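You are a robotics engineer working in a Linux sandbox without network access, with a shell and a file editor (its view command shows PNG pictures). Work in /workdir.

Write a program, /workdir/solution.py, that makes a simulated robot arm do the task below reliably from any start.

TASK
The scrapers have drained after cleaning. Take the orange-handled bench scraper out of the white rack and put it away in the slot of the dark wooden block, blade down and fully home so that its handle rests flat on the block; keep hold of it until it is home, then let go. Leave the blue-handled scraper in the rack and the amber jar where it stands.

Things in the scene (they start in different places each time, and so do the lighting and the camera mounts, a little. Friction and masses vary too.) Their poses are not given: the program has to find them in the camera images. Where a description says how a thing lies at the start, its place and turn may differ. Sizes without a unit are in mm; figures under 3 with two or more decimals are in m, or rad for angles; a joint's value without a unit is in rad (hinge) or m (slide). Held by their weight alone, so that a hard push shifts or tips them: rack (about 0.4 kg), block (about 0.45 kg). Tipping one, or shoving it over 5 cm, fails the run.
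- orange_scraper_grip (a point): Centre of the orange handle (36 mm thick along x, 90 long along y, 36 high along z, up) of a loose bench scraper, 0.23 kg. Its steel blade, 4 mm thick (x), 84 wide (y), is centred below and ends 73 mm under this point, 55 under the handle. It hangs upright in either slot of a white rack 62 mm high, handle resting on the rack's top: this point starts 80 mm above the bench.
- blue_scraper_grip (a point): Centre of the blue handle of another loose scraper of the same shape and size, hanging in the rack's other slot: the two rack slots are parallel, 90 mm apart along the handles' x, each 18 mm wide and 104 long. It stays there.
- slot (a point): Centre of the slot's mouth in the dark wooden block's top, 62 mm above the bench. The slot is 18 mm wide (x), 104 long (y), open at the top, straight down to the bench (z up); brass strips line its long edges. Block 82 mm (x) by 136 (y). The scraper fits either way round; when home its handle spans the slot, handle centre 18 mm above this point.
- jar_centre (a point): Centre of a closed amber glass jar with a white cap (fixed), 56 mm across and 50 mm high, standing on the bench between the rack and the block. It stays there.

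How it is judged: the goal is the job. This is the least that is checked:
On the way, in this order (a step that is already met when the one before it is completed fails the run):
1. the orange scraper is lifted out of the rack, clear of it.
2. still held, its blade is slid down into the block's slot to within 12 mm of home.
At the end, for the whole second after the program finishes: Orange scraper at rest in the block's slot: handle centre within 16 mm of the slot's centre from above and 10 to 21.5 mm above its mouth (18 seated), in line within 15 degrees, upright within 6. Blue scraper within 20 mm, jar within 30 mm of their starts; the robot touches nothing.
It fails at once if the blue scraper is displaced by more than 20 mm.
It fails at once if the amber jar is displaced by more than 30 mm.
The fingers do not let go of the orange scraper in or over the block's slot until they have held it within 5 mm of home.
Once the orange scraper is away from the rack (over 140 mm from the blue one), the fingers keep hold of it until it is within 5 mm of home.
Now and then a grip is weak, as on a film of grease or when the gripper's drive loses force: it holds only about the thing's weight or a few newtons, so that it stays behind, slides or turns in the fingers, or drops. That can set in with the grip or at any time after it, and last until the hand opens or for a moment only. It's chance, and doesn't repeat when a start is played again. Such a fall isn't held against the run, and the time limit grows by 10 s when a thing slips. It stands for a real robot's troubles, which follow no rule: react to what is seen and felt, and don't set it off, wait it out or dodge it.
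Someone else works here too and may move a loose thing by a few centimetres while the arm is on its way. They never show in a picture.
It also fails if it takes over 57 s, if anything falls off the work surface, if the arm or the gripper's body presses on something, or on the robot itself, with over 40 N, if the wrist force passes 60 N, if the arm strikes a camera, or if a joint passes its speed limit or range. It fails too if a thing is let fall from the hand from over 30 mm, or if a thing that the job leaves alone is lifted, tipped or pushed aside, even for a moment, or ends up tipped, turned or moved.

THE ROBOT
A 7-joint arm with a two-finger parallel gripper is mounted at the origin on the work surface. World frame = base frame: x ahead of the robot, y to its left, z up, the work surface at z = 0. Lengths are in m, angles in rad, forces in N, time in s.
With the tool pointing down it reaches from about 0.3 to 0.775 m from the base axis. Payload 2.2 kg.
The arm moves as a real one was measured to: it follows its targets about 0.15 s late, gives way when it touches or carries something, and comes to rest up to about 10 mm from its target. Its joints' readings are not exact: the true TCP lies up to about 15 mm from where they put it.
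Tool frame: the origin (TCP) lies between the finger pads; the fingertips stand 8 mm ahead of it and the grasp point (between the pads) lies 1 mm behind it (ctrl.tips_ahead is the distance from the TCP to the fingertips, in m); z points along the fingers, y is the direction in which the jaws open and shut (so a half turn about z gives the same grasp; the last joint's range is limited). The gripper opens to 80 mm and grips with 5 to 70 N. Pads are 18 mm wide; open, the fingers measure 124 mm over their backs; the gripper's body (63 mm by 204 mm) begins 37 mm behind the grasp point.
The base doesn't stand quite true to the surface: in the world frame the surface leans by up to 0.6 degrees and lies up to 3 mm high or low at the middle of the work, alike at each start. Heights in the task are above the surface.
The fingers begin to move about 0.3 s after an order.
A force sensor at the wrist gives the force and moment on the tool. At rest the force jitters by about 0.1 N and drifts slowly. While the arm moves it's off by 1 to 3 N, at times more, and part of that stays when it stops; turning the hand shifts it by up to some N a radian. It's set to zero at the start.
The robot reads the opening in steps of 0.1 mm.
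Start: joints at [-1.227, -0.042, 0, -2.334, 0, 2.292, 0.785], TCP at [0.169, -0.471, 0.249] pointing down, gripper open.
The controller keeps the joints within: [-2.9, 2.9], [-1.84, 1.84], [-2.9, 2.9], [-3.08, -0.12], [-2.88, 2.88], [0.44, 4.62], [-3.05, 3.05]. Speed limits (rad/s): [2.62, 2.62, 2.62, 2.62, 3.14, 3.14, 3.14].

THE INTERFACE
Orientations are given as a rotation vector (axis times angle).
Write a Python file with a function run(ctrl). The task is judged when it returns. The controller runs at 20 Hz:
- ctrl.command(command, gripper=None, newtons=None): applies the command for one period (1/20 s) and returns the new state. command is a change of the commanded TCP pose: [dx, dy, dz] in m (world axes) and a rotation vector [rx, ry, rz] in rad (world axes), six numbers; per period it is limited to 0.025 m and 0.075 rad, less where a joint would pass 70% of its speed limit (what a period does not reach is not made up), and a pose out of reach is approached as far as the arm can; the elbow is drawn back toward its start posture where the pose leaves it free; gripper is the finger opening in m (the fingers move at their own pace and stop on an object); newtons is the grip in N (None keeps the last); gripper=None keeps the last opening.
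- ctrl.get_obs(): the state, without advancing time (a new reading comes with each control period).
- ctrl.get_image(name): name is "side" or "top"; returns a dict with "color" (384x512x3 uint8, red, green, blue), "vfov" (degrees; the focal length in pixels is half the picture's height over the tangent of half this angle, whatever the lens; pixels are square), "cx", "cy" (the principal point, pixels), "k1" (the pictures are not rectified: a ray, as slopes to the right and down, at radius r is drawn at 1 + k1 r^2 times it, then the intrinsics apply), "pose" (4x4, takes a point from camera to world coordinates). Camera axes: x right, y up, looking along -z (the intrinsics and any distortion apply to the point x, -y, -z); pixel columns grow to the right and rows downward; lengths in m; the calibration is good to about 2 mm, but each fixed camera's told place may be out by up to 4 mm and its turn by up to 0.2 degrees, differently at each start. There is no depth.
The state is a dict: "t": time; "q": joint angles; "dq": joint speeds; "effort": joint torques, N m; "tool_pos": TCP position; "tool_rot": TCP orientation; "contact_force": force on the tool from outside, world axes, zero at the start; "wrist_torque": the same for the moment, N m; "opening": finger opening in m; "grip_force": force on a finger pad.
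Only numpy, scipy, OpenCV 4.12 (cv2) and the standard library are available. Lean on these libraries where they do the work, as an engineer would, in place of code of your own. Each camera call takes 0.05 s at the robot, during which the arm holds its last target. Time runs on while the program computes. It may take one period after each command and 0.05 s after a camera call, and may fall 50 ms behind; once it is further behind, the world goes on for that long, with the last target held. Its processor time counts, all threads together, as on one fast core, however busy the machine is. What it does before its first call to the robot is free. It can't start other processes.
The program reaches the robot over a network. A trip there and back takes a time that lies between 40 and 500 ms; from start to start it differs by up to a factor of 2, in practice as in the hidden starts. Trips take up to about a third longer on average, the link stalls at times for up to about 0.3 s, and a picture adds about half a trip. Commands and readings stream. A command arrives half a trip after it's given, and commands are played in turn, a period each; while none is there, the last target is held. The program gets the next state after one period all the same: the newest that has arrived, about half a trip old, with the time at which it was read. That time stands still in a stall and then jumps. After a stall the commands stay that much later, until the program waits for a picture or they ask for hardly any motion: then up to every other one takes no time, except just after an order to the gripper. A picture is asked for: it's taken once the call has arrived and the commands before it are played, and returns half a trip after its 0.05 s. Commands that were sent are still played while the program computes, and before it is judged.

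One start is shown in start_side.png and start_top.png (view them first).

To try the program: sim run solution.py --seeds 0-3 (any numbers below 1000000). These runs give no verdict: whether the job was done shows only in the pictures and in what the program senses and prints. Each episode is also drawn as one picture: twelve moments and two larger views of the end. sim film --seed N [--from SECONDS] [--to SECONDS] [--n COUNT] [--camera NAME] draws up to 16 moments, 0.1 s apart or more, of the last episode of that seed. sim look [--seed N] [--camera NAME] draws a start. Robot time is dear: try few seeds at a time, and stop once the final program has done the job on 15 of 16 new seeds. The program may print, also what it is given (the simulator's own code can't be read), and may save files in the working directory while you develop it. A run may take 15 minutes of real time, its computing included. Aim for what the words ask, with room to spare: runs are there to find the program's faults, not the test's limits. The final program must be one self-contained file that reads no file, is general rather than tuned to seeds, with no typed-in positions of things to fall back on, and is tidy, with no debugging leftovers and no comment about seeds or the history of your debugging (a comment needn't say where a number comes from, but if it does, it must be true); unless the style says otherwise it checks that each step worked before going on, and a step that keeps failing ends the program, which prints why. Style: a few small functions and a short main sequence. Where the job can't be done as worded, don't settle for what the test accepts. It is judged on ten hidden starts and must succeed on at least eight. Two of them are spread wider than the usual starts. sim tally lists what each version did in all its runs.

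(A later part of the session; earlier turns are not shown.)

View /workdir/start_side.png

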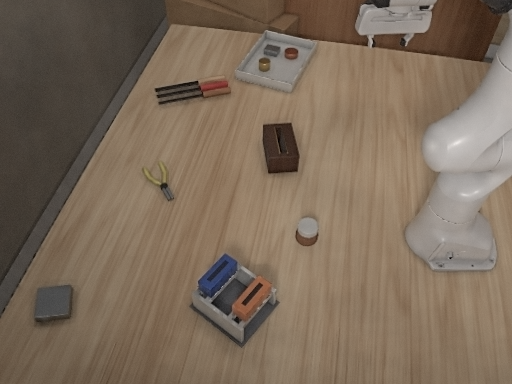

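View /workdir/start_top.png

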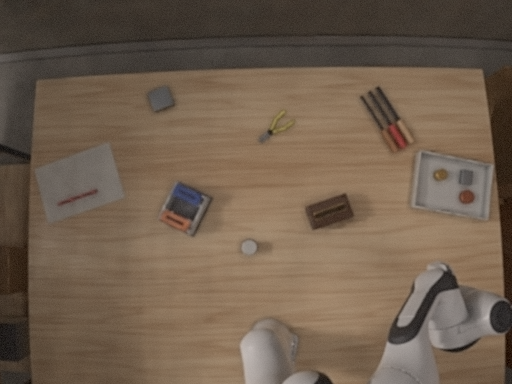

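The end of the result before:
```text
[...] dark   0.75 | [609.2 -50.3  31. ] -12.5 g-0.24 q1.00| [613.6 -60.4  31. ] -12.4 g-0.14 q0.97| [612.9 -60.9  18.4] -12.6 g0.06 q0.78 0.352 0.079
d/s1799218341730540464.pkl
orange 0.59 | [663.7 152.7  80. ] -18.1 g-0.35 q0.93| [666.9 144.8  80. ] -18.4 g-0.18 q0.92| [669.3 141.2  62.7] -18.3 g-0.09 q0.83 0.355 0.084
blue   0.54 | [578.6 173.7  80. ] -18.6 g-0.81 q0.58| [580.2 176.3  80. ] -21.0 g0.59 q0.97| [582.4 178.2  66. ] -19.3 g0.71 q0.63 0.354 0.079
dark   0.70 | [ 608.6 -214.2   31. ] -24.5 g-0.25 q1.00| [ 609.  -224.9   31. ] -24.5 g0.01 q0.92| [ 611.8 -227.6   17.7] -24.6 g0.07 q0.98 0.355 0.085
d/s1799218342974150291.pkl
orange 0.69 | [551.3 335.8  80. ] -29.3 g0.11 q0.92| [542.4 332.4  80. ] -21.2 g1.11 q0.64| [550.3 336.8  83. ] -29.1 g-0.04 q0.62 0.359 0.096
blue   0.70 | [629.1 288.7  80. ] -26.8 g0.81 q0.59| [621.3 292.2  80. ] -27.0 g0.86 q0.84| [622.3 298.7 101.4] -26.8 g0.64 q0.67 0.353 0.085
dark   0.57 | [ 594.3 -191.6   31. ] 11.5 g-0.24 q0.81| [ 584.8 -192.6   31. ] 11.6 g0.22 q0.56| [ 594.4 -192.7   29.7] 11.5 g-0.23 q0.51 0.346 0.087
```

```bash
cd /workdir; cat vis.py > ex.py; cat >> ex.py <<'E'
import pickle,time
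DOWN=Rot.from_matrix([[0,1,0],[1,0,0],[0,0,-1]])
def rot_of(p): return Rot.from_euler('xyz',p[3:])*DOWN
def pose_of(o): return np.r_[o['tool_pos'],(Rot.from_rotvec(o['tool_rot'])*DOWN.inv()).as_euler('xyz')]
class Arm:
    def __init__(s,c):
        s.c=c; s.o=c.get_obs(); s.cmd=pose_of(s.o); s.log=[]; s.shots=[]
    def step(s,p,**k):
        d=np.r_[p[:3]-s.cmd[:3],(rot_of(p)*rot_of(s.cmd).inv()).as_rotvec()]
        s.o=s.c.command(d,**k); s.cmd=p.copy(); s.log.append((s.cmd,s.o))
    def move(s,p,v=.25,w=1.0):
        a=s.cmd.copy(); p=np.array(p,float)
        T=max(np.linalg.norm(p[:3]-a[:3])/v,np.linalg.norm(p[3:]-a[3:])/w,.25)*1.5
        n=int(T*20)+1
        for i in range(1,n+1):
            u=i/n; s.step(a+(p-a)*(3*u*u-2*u**3))
    def hold(s,T,**k):
        for i in range(int(T*20)): s.step(s.cmd,**k)
    def settle(s,p,tag):
        for i in range(3):
            s.hold(.6); e=p-pose_of(s.o); print(tag,round(s.o['t'],2),(e*1e3).round(1),s.o['contact_force'].round(1))
            if i<2: s.move(s.cmd+e)
    def snap(s,tag):
        d={n:s.c.get_image(n) for n in('side','top')}; s.hold(.05); s.shots.append((tag,d,s.o)); return [View(d[n]) for n in d]
def run(ctrl):
    A=Arm(ctrl); V=A.snap('start'); F={}
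    for name,size,top,cap,least in (('orange',HANDLE,.098,.25,.08),('dark',BLOCK,.062,.5,.15)):
        sc,p,a=search(V,name,size,top,cap); p=p-[0,0,size[2]/2]
        P,R,g,q=fit(V[:1],name,size,p,yawed(a),[1,1,0,0,0,1,1],least); F[name]=np.r_[P,0,0,R.as_rotvec()[2]]
    print(F,ctrl.get_obs()['t'])
    up=lambda p,h:p+[0,0,h,0,0,0]
    H,B=F['orange'],F['dark']
    A.move(up(H,.14)); A.settle(up(H,.14),'hi'); A.snap('hi')
    A.move(up(A.cmd,-.09)); A.hold(.05,gripper=.066); A.settle(up(H,.05),'lo'); A.snap('lo')
    A.move(up(A.cmd,-.05),v=.05); A.settle(H,'at'); A.snap('at')
    A.hold(1.5,gripper=0.0,newtons=50); A.snap('closed')
    A.move(up(A.cmd,.1),v=.1); A.hold(.6); A.snap('lifted')
    A.move(up(B,.15)); A.settle(up(B,.15),'b'); A.snap('over')
    A.move(up(A.cmd,-.035)); A.settle(up(B,.115),'b2'); A.snap('over2')
    f0=A.o['contact_force'][2]
    for i in range(80):
        A.step(up(A.cmd,-.001))
        if A.o['contact_force'][2]-f0>8: break
    A.hold(.6); A.snap('in'); A.hold(1,gripper=.07); A.move(up(A.cmd,.12)); A.hold(.5); A.snap('end')
    pickle.dump((F,A.log,A.shots),open('d/e%d.pkl'%time.time_ns(),'wb'))
E
sim run ex.py --seeds 0-1; ls pics
```

```text
seed 0: ran (39.35 s, 0.25 s of it while the program computed)
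  peaks (forces smoothed over 0.04 s; joint_speed as a share of its limit): {'wrist_N': 11.38, 'joint_speed': 0.31}
  printed:
    {'orange': array([ 0.64912203,  0.16245259,  0.08      ,  0.        ,  0.        ,
           -0.45605171]), 'dark': array([ 0.52699044, -0.21780718,  0.031     ,  0.        ,  0.        ,
            0.43753661])} 0.8
    hi 6.22 [  1.3   1.7   0.5 -13.   16.1  13.5] [-1.2 -1.6 -0.1]
    hi 7.19 [ 0.1  1.  -0.3  6.9  6.7 -2.8] [-0.9 -1.1  0.2]
    hi 8.2 [-0.3 -0.1  0.1  0.6 -0.6 -0.2] [-0.8 -1.2 -0. ]
    lo 10.07 [ -0.7  -0.9   2.5  16.  -25.7  -1. ] [-1.2 -1.3 -0.1]
    lo 11.08 [-3.2 -0.9  1.2  6.  -7.5 -0.7] [-1.  -1.4 -0.1]
    lo 12.09 [ 0.1  0.1 -0.1  0.2 -0.1 -0.2] [-0.5 -1.1 -0. ]
    at 14.91 [ 6.8  1.9 -5.9 -1.9  0.5  0.1] [-1.  -1.3  0. ]
    at 15.9 [ 1.3  0.2 -0.1 -3.1  2.8 -0.2] [-0.7 -1.1 -0. ]
    at 16.91 [-0.5 -0.1 -0.1 -4.1  5.   0.2] [-0.8 -1.2  0. ]
    b 25.49 [ -0.2   2.1   6.2  -8.5 -29.   12.8] [ 0.2 -1.1 -2.1]
    b 26.49 [-1.2 -0.2 -0.6 -0.7 -3.4 -3.1] [-0.3 -1.5 -1.8]
    b 27.52 [ 0.1 -0.1  1.  -0.1  0.9 -1.7] [-0.1 -1.5 -2.3]
    b2 29.32 [ 6.4 -3.  -0.7  1.3  2.9 -1.9] [ 0.1 -1.8 -2.7]
    b2 30.31 [ 0.3 -0.3 -3.9  9.5 12.2 -1.4] [-0.2 -1.5 -2.1]
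    b2 31.32 [-1.6  0.4  0.4  6.1  9.4 -1.4] [-0.2 -1.5 -2.1]
seed 1: ran (40.62 s, 0.26 s of it while the program computed)
  peaks (forces smoothed over 0.04 s; joint_speed as a share of its limit): {'wrist_N': 5.49, 'joint_speed': 0.2}
  printed:
    {'orange': array([0.53771239, 0.19847236, 0.08      , 0.        , 0.        ,
           0.4573428 ]), 'dark': array([ 0.53482426, -0.33347601,  0.031     ,  0.        ,  0.        ,
           -0.4400773 ])} 0.8667
    hi 6.37 [  1.6   0.2   0.2 -10.5  21.7  20. ] [-1.1  0.9 -0.2]
    hi 7.35 [ 0.2  0.1 -0.1  1.9  1.  -1.4] [-1.1  0.7  0.1]
    hi 8.37 [-0.7  1.3  0.  12.5 -1.3 -5. ] [-0.9  0.9  0.4]
    lo 10.3 [ -0.3   0.5   2.3   0.  -33.2  -6.3] [-0.3  0.8  0.2]
    lo 11.32 [ -3.8  -0.    2.    8.7 -10.6  -7.2] [-0.7  1.2  0.1]
    lo 12.28 [ 0.1  0.2 -0.5  3.7 -0.4  3.1] [-0.6  0.9  0. ]
    at 15.23 [ 6.4  2.3 -6.4  1.5  4.3  3.4] [-0.8  1.   0.3]
    at 16.21 [ 0.8  0.3 -0.1 -0.1  3.   0.2] [-0.9  0.8 -0. ]
    at 17.18 [-0.1 -0.1 -0.5  0.5  4.6 -0.1] [-0.8  0.9 -0. ]
    b 26.8 [  2.3  -0.5   2.7  12.4  14.8 -13.3] [-0.5  0.9 -2.2]
    b 27.88 [ -1.1  -1.9  -0.5 -19.2   4.3   4.4] [-0.1  1.1 -2.5]
    b 28.85 [-0.4 -0.5  0.3 -3.7 -0.3  1.1] [-0.1  1.1 -2.7]
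    b2 30.71 [  1.   -0.7   1.1  -5.5 -30.3   1.7] [-0.4  1.  -1.9]
    b2 31.68 [-2.2  1.6  0.5 -0.5 -9.7  0.7] [-0.3  1.1 -2.4]
    b2 32.72 [-2.1  1.4  3.   0.4 -0.9  0.2] [-0.4  1.2 -2.2]
seed 0 drawn, picture: /workdir/pics/film_14_0.png
seed 1 drawn, picture: /workdir/pics/film_14_1.png
2 run
film_14_0.png
film_14_1.png
look_1.png
look_2.png
look_3.png
look_4.png
```

View /workdir/pics/film_14_0.png

```bash
cd /workdir; cat > z3.py <<'E'
from ex import *
import glob,sys
for k,f in enumerate(sorted(glob.glob('d/e*.pkl'))):
  F,log,shots=pickle.load(open(f,'rb'))
  T=[]
  for tag,d,o in shots:
    if tag in('start','end','at','over'): continue
    col=[]
    for n in d:
        v=View(d[n]); p=o['tool_pos']; c=v.project(p).round().astype(int); r=55
        im=cv2.copyMakeBorder(d[n]['color'][:,:,::-1],r,r,r,r,0)[c[1]:c[1]+2*r,c[0]:c[0]+2*r]
        im=cv2.resize(im,None,fx=6,fy=6,interpolation=cv2.INTER_CUBIC)
        R=Rot.from_rotvec(o['tool_rot']); h=o['opening']/2
        for q in [[0,0,0],[.009,h,.008],[-.009,h,.008],[.009,-h,.008],[-.009,-h,.008]]+[[a*.0315,b*.102,-.038] for a in(1,-1) for b in (1,-1)]:
            x=(v.project(p+R.apply(q))-c+r+.5)*6; cv2.circle(im,tuple(int(u) for u in x),2,(0,255,0),-1)
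        cv2.putText(im,tag,(5,20),0,.7,(0,0,255),2); col.append(im)
    T.append(col)
  cv2.imwrite(f'z{k}.png',np.vstack([np.hstack([t[0] for t in T[:3]]),np.hstack([t[0] for t in T[3:]]),np.hstack([T[i][1] for i in(0,3,4)])]))
E
python3 z3.py
```

View /workdir/z0.png

View /workdir/z1.png

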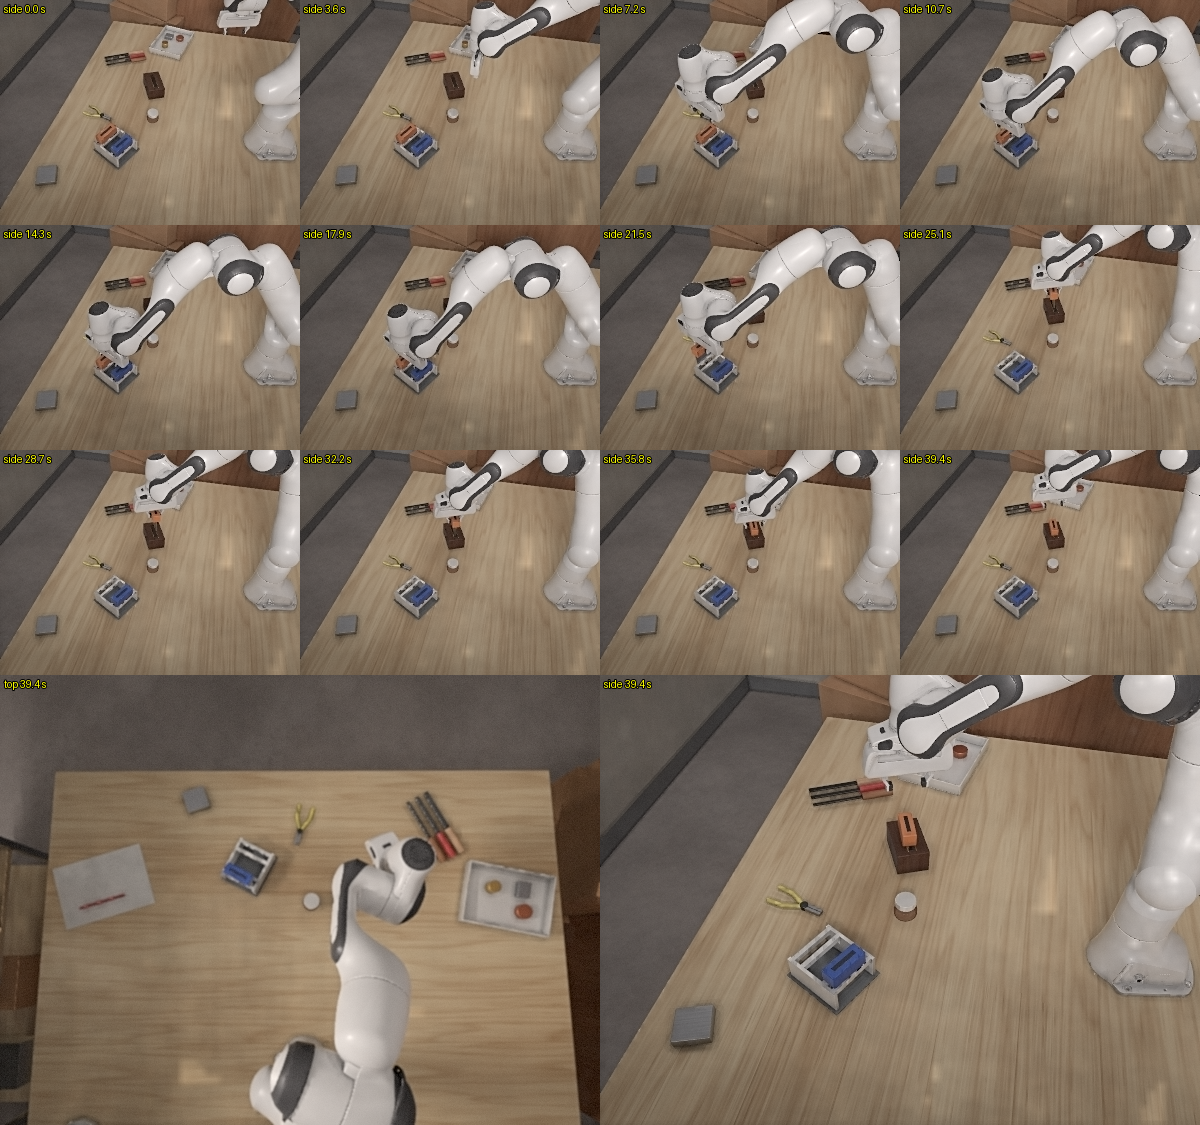

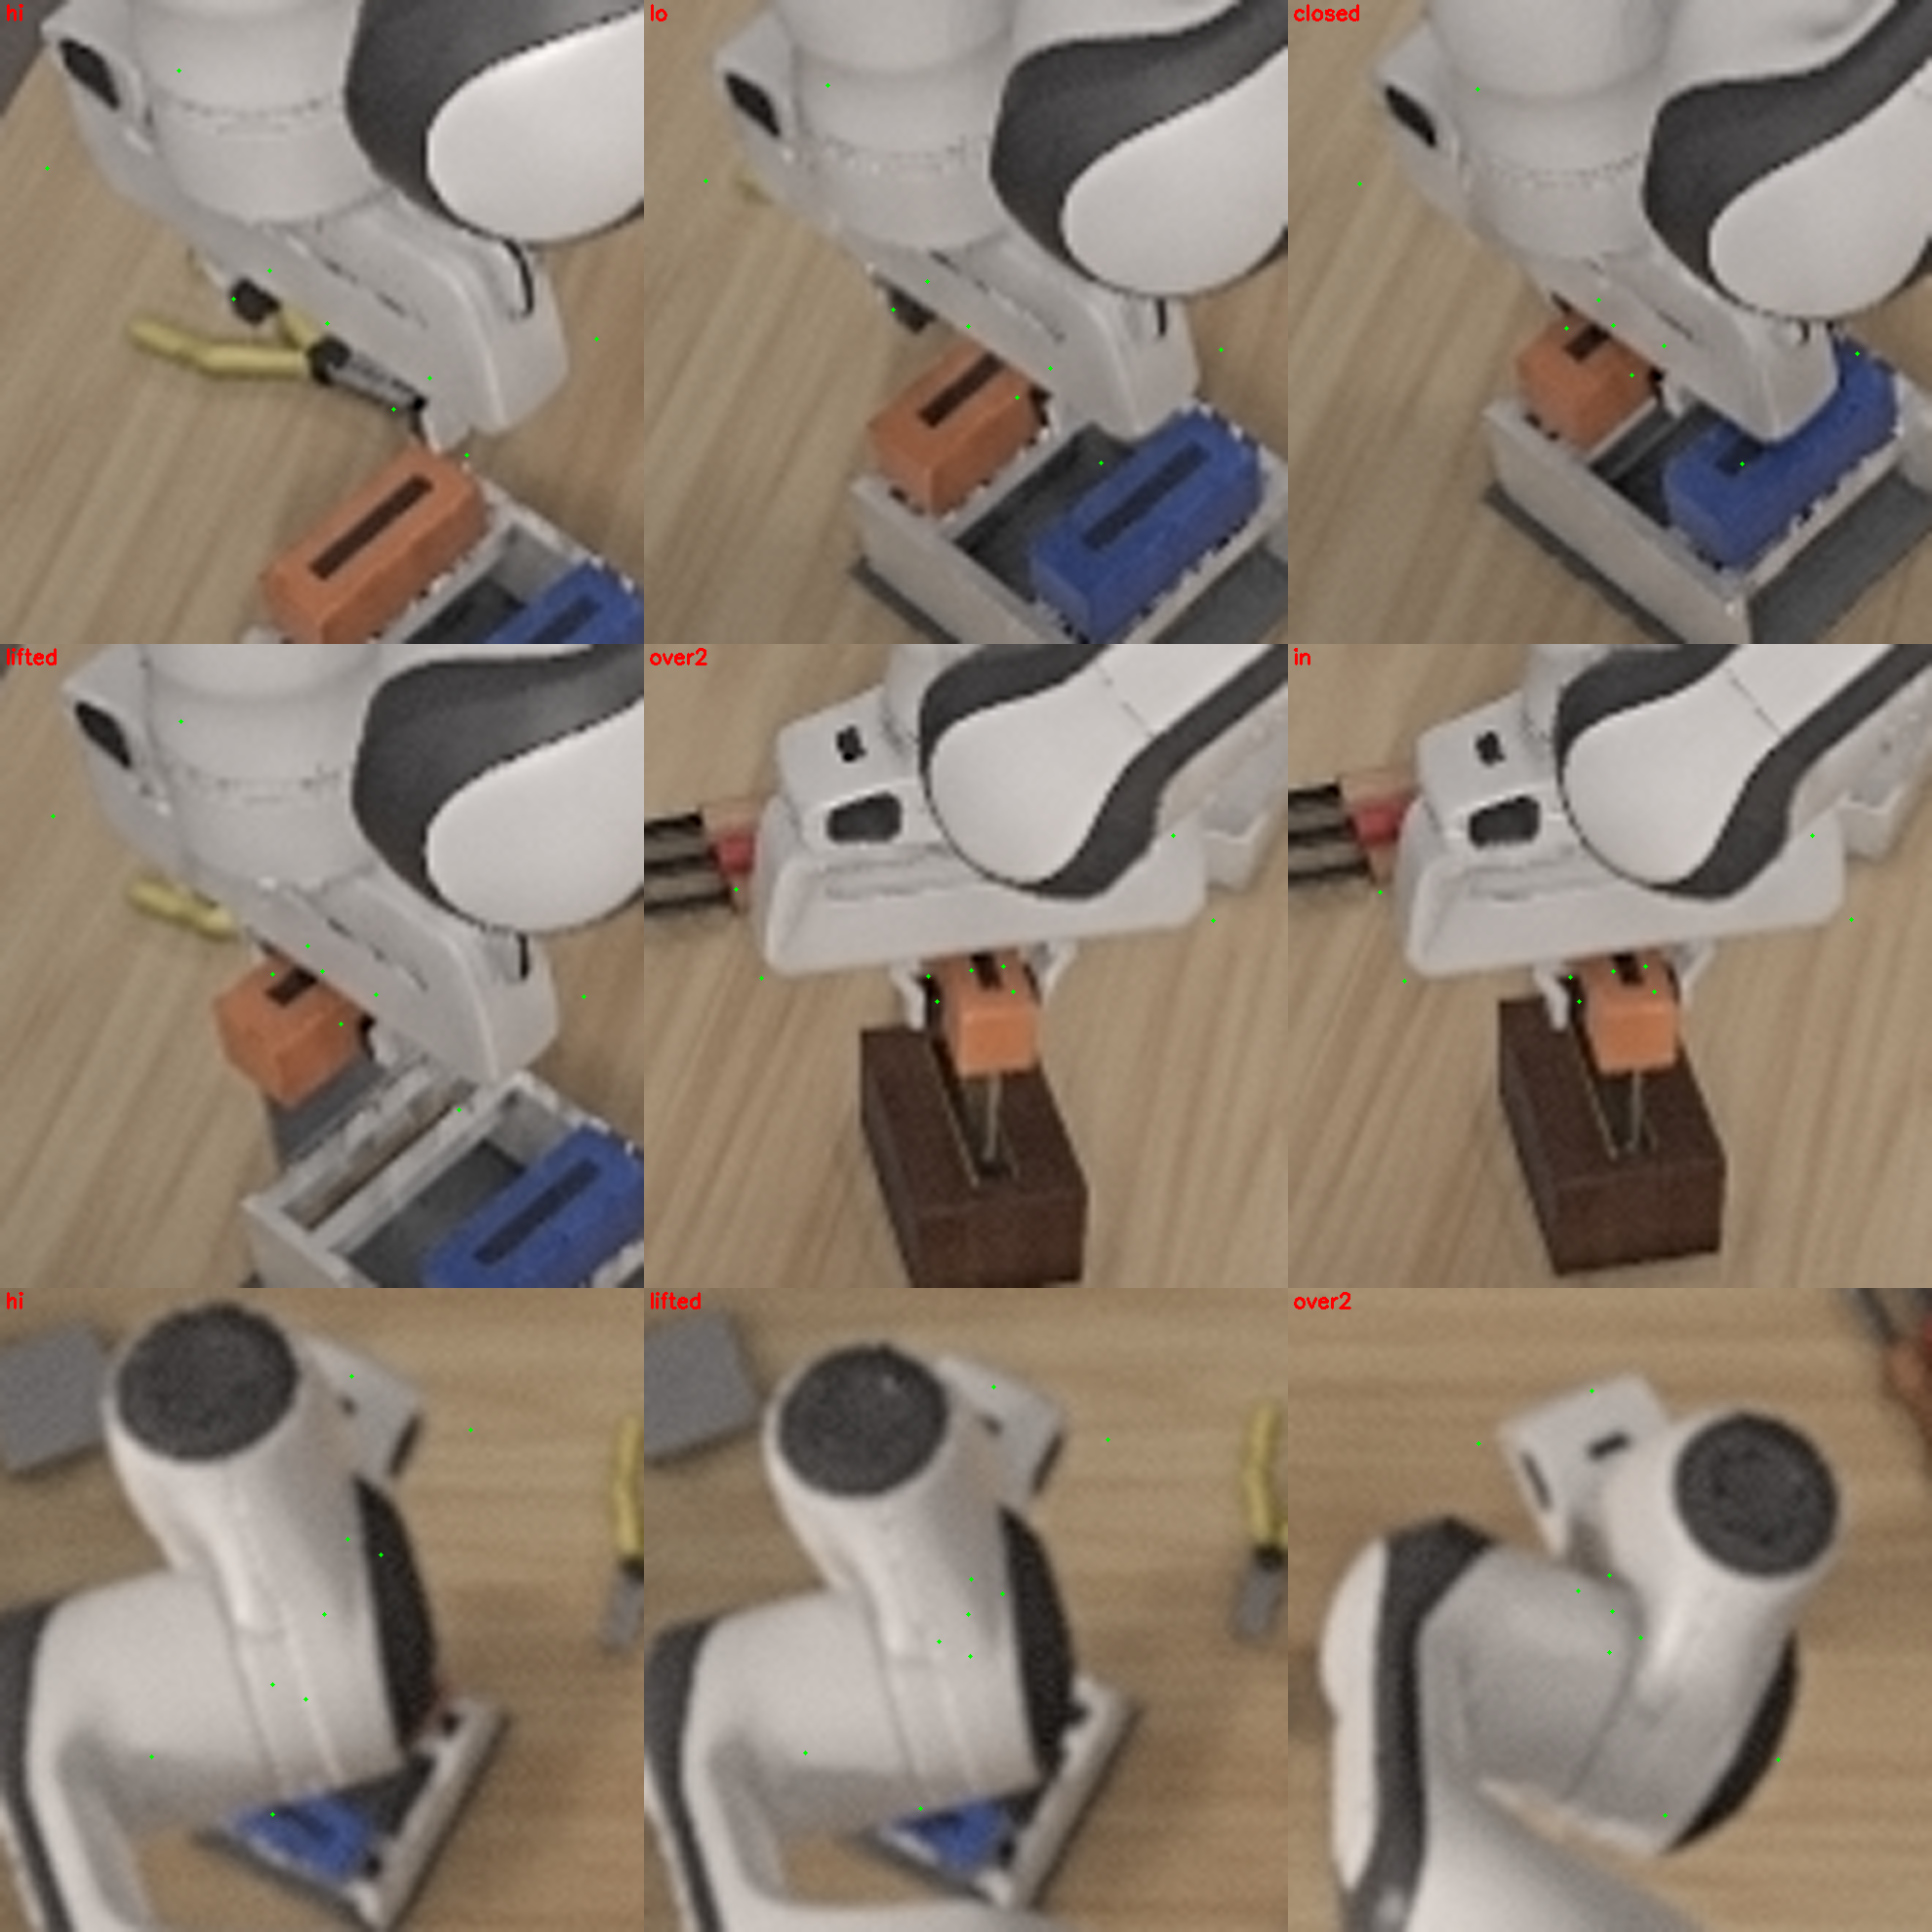

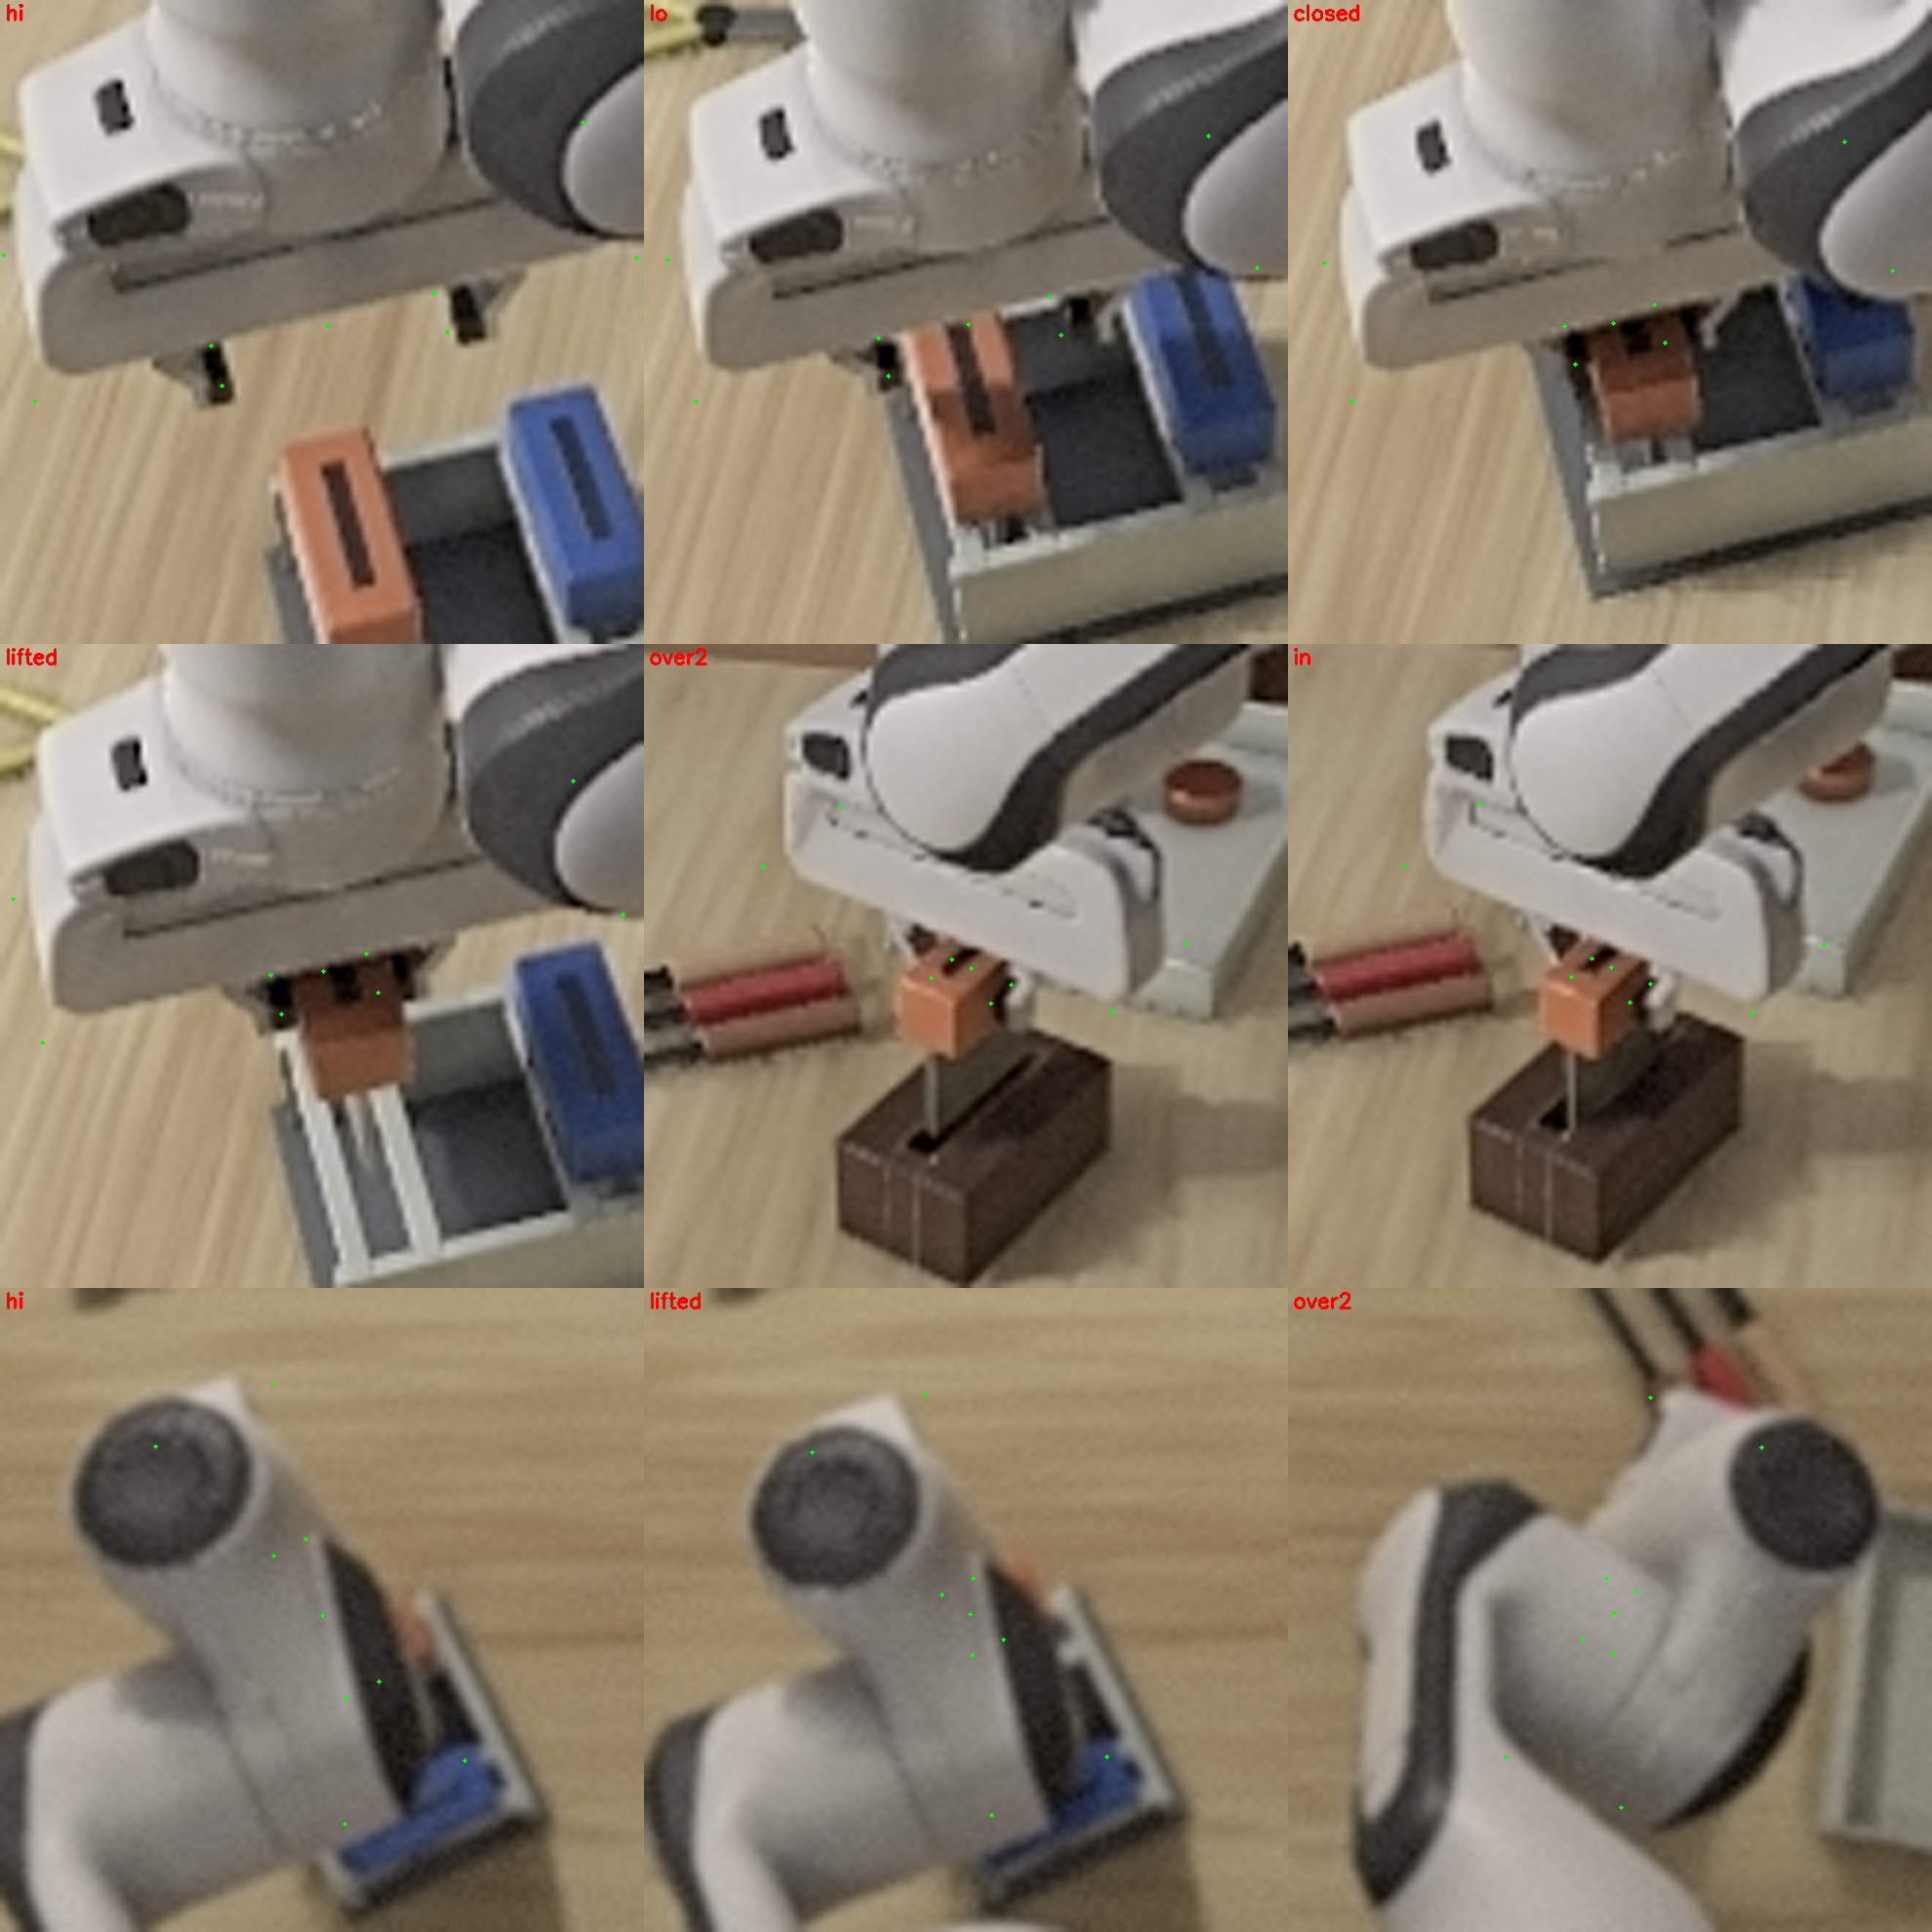

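```bash
cd /workdir; python3 -c "import matplotlib" ; cat > pl.py <<'E'
import cv2,numpy as np
COL=[(0,0,220),(0,160,0),(220,0,0),(0,0,0)]
def plot(t,panels,fn,W=1800,H=220):
    out=[]
    for name,Y in panels:
        Y=np.array(Y,float).reshape(len(t),-1); im=np.full((H,W,3),255,np.uint8); lo,hi=Y.min(),Y.max()+1e-6
        X=lambda a:(60+(a-t[0])/(t[-1]-t[0])*(W-70)); Z=lambda y:H-10-(y-lo)/(hi-lo)*(H-20)
        for s in range(int(t[0])+1,int(t[-1])+1): cv2.line(im,(int(X(s)),0),(int(X(s)),H),(225,)*3); cv2.putText(im,str(s),(int(X(s)),H-2),0,.35,(0,0,0))
        for y in np.linspace(lo,hi,5): cv2.line(im,(60,int(Z(y))),(W,int(Z(y))),(225,)*3); cv2.putText(im,'%.3g'%y,(2,int(Z(y))+3),0,.4,(0,0,0))
        for k in range(Y.shape[1]): cv2.polylines(im,[np.c_[X(np.array(t)),Z(Y[:,k])].astype(np.int32)],False,COL[k],1,cv2.LINE_AA)
        cv2.putText(im,name,(70,15),0,.5,(0,0,0)); out.append(im)
    cv2.imwrite(fn,np.vstack(out))
E
cat > p1.py <<'E'
from ex import *
from pl import *
import glob
for k,f in enumerate(sorted(glob.glob('d/e*.pkl'))):
  F,log,shots=pickle.load(open(f,'rb'))
  t=[o['t'] for c,o in log]; C=np.array([c for c,o in log]); P=np.array([pose_of(o) for c,o in log]); g=lambda n:np.array([o[n] for c,o in log])
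  plot(t,[('z',np.c_[C[:,2],P[:,2]]),('err',np.clip((P-C)[:,:3]*1e3,-15,15)),('rerr',np.clip((P-C)[:,3:]*1e3,-60,60)),('F',g('contact_force')),('T',g('wrist_torque')),('open',g('opening')*1e3),('grip',g('grip_force'))],f'z{k}.png')
E
python3 p1.py
```

View /workdir/z0.png

View /workdir/z1.png

```text
Traceback (most recent call last):
  File "<string>", line 1, in <module>
    import matplotlib
ModuleNotFoundError: No module named 'matplotlib'
```

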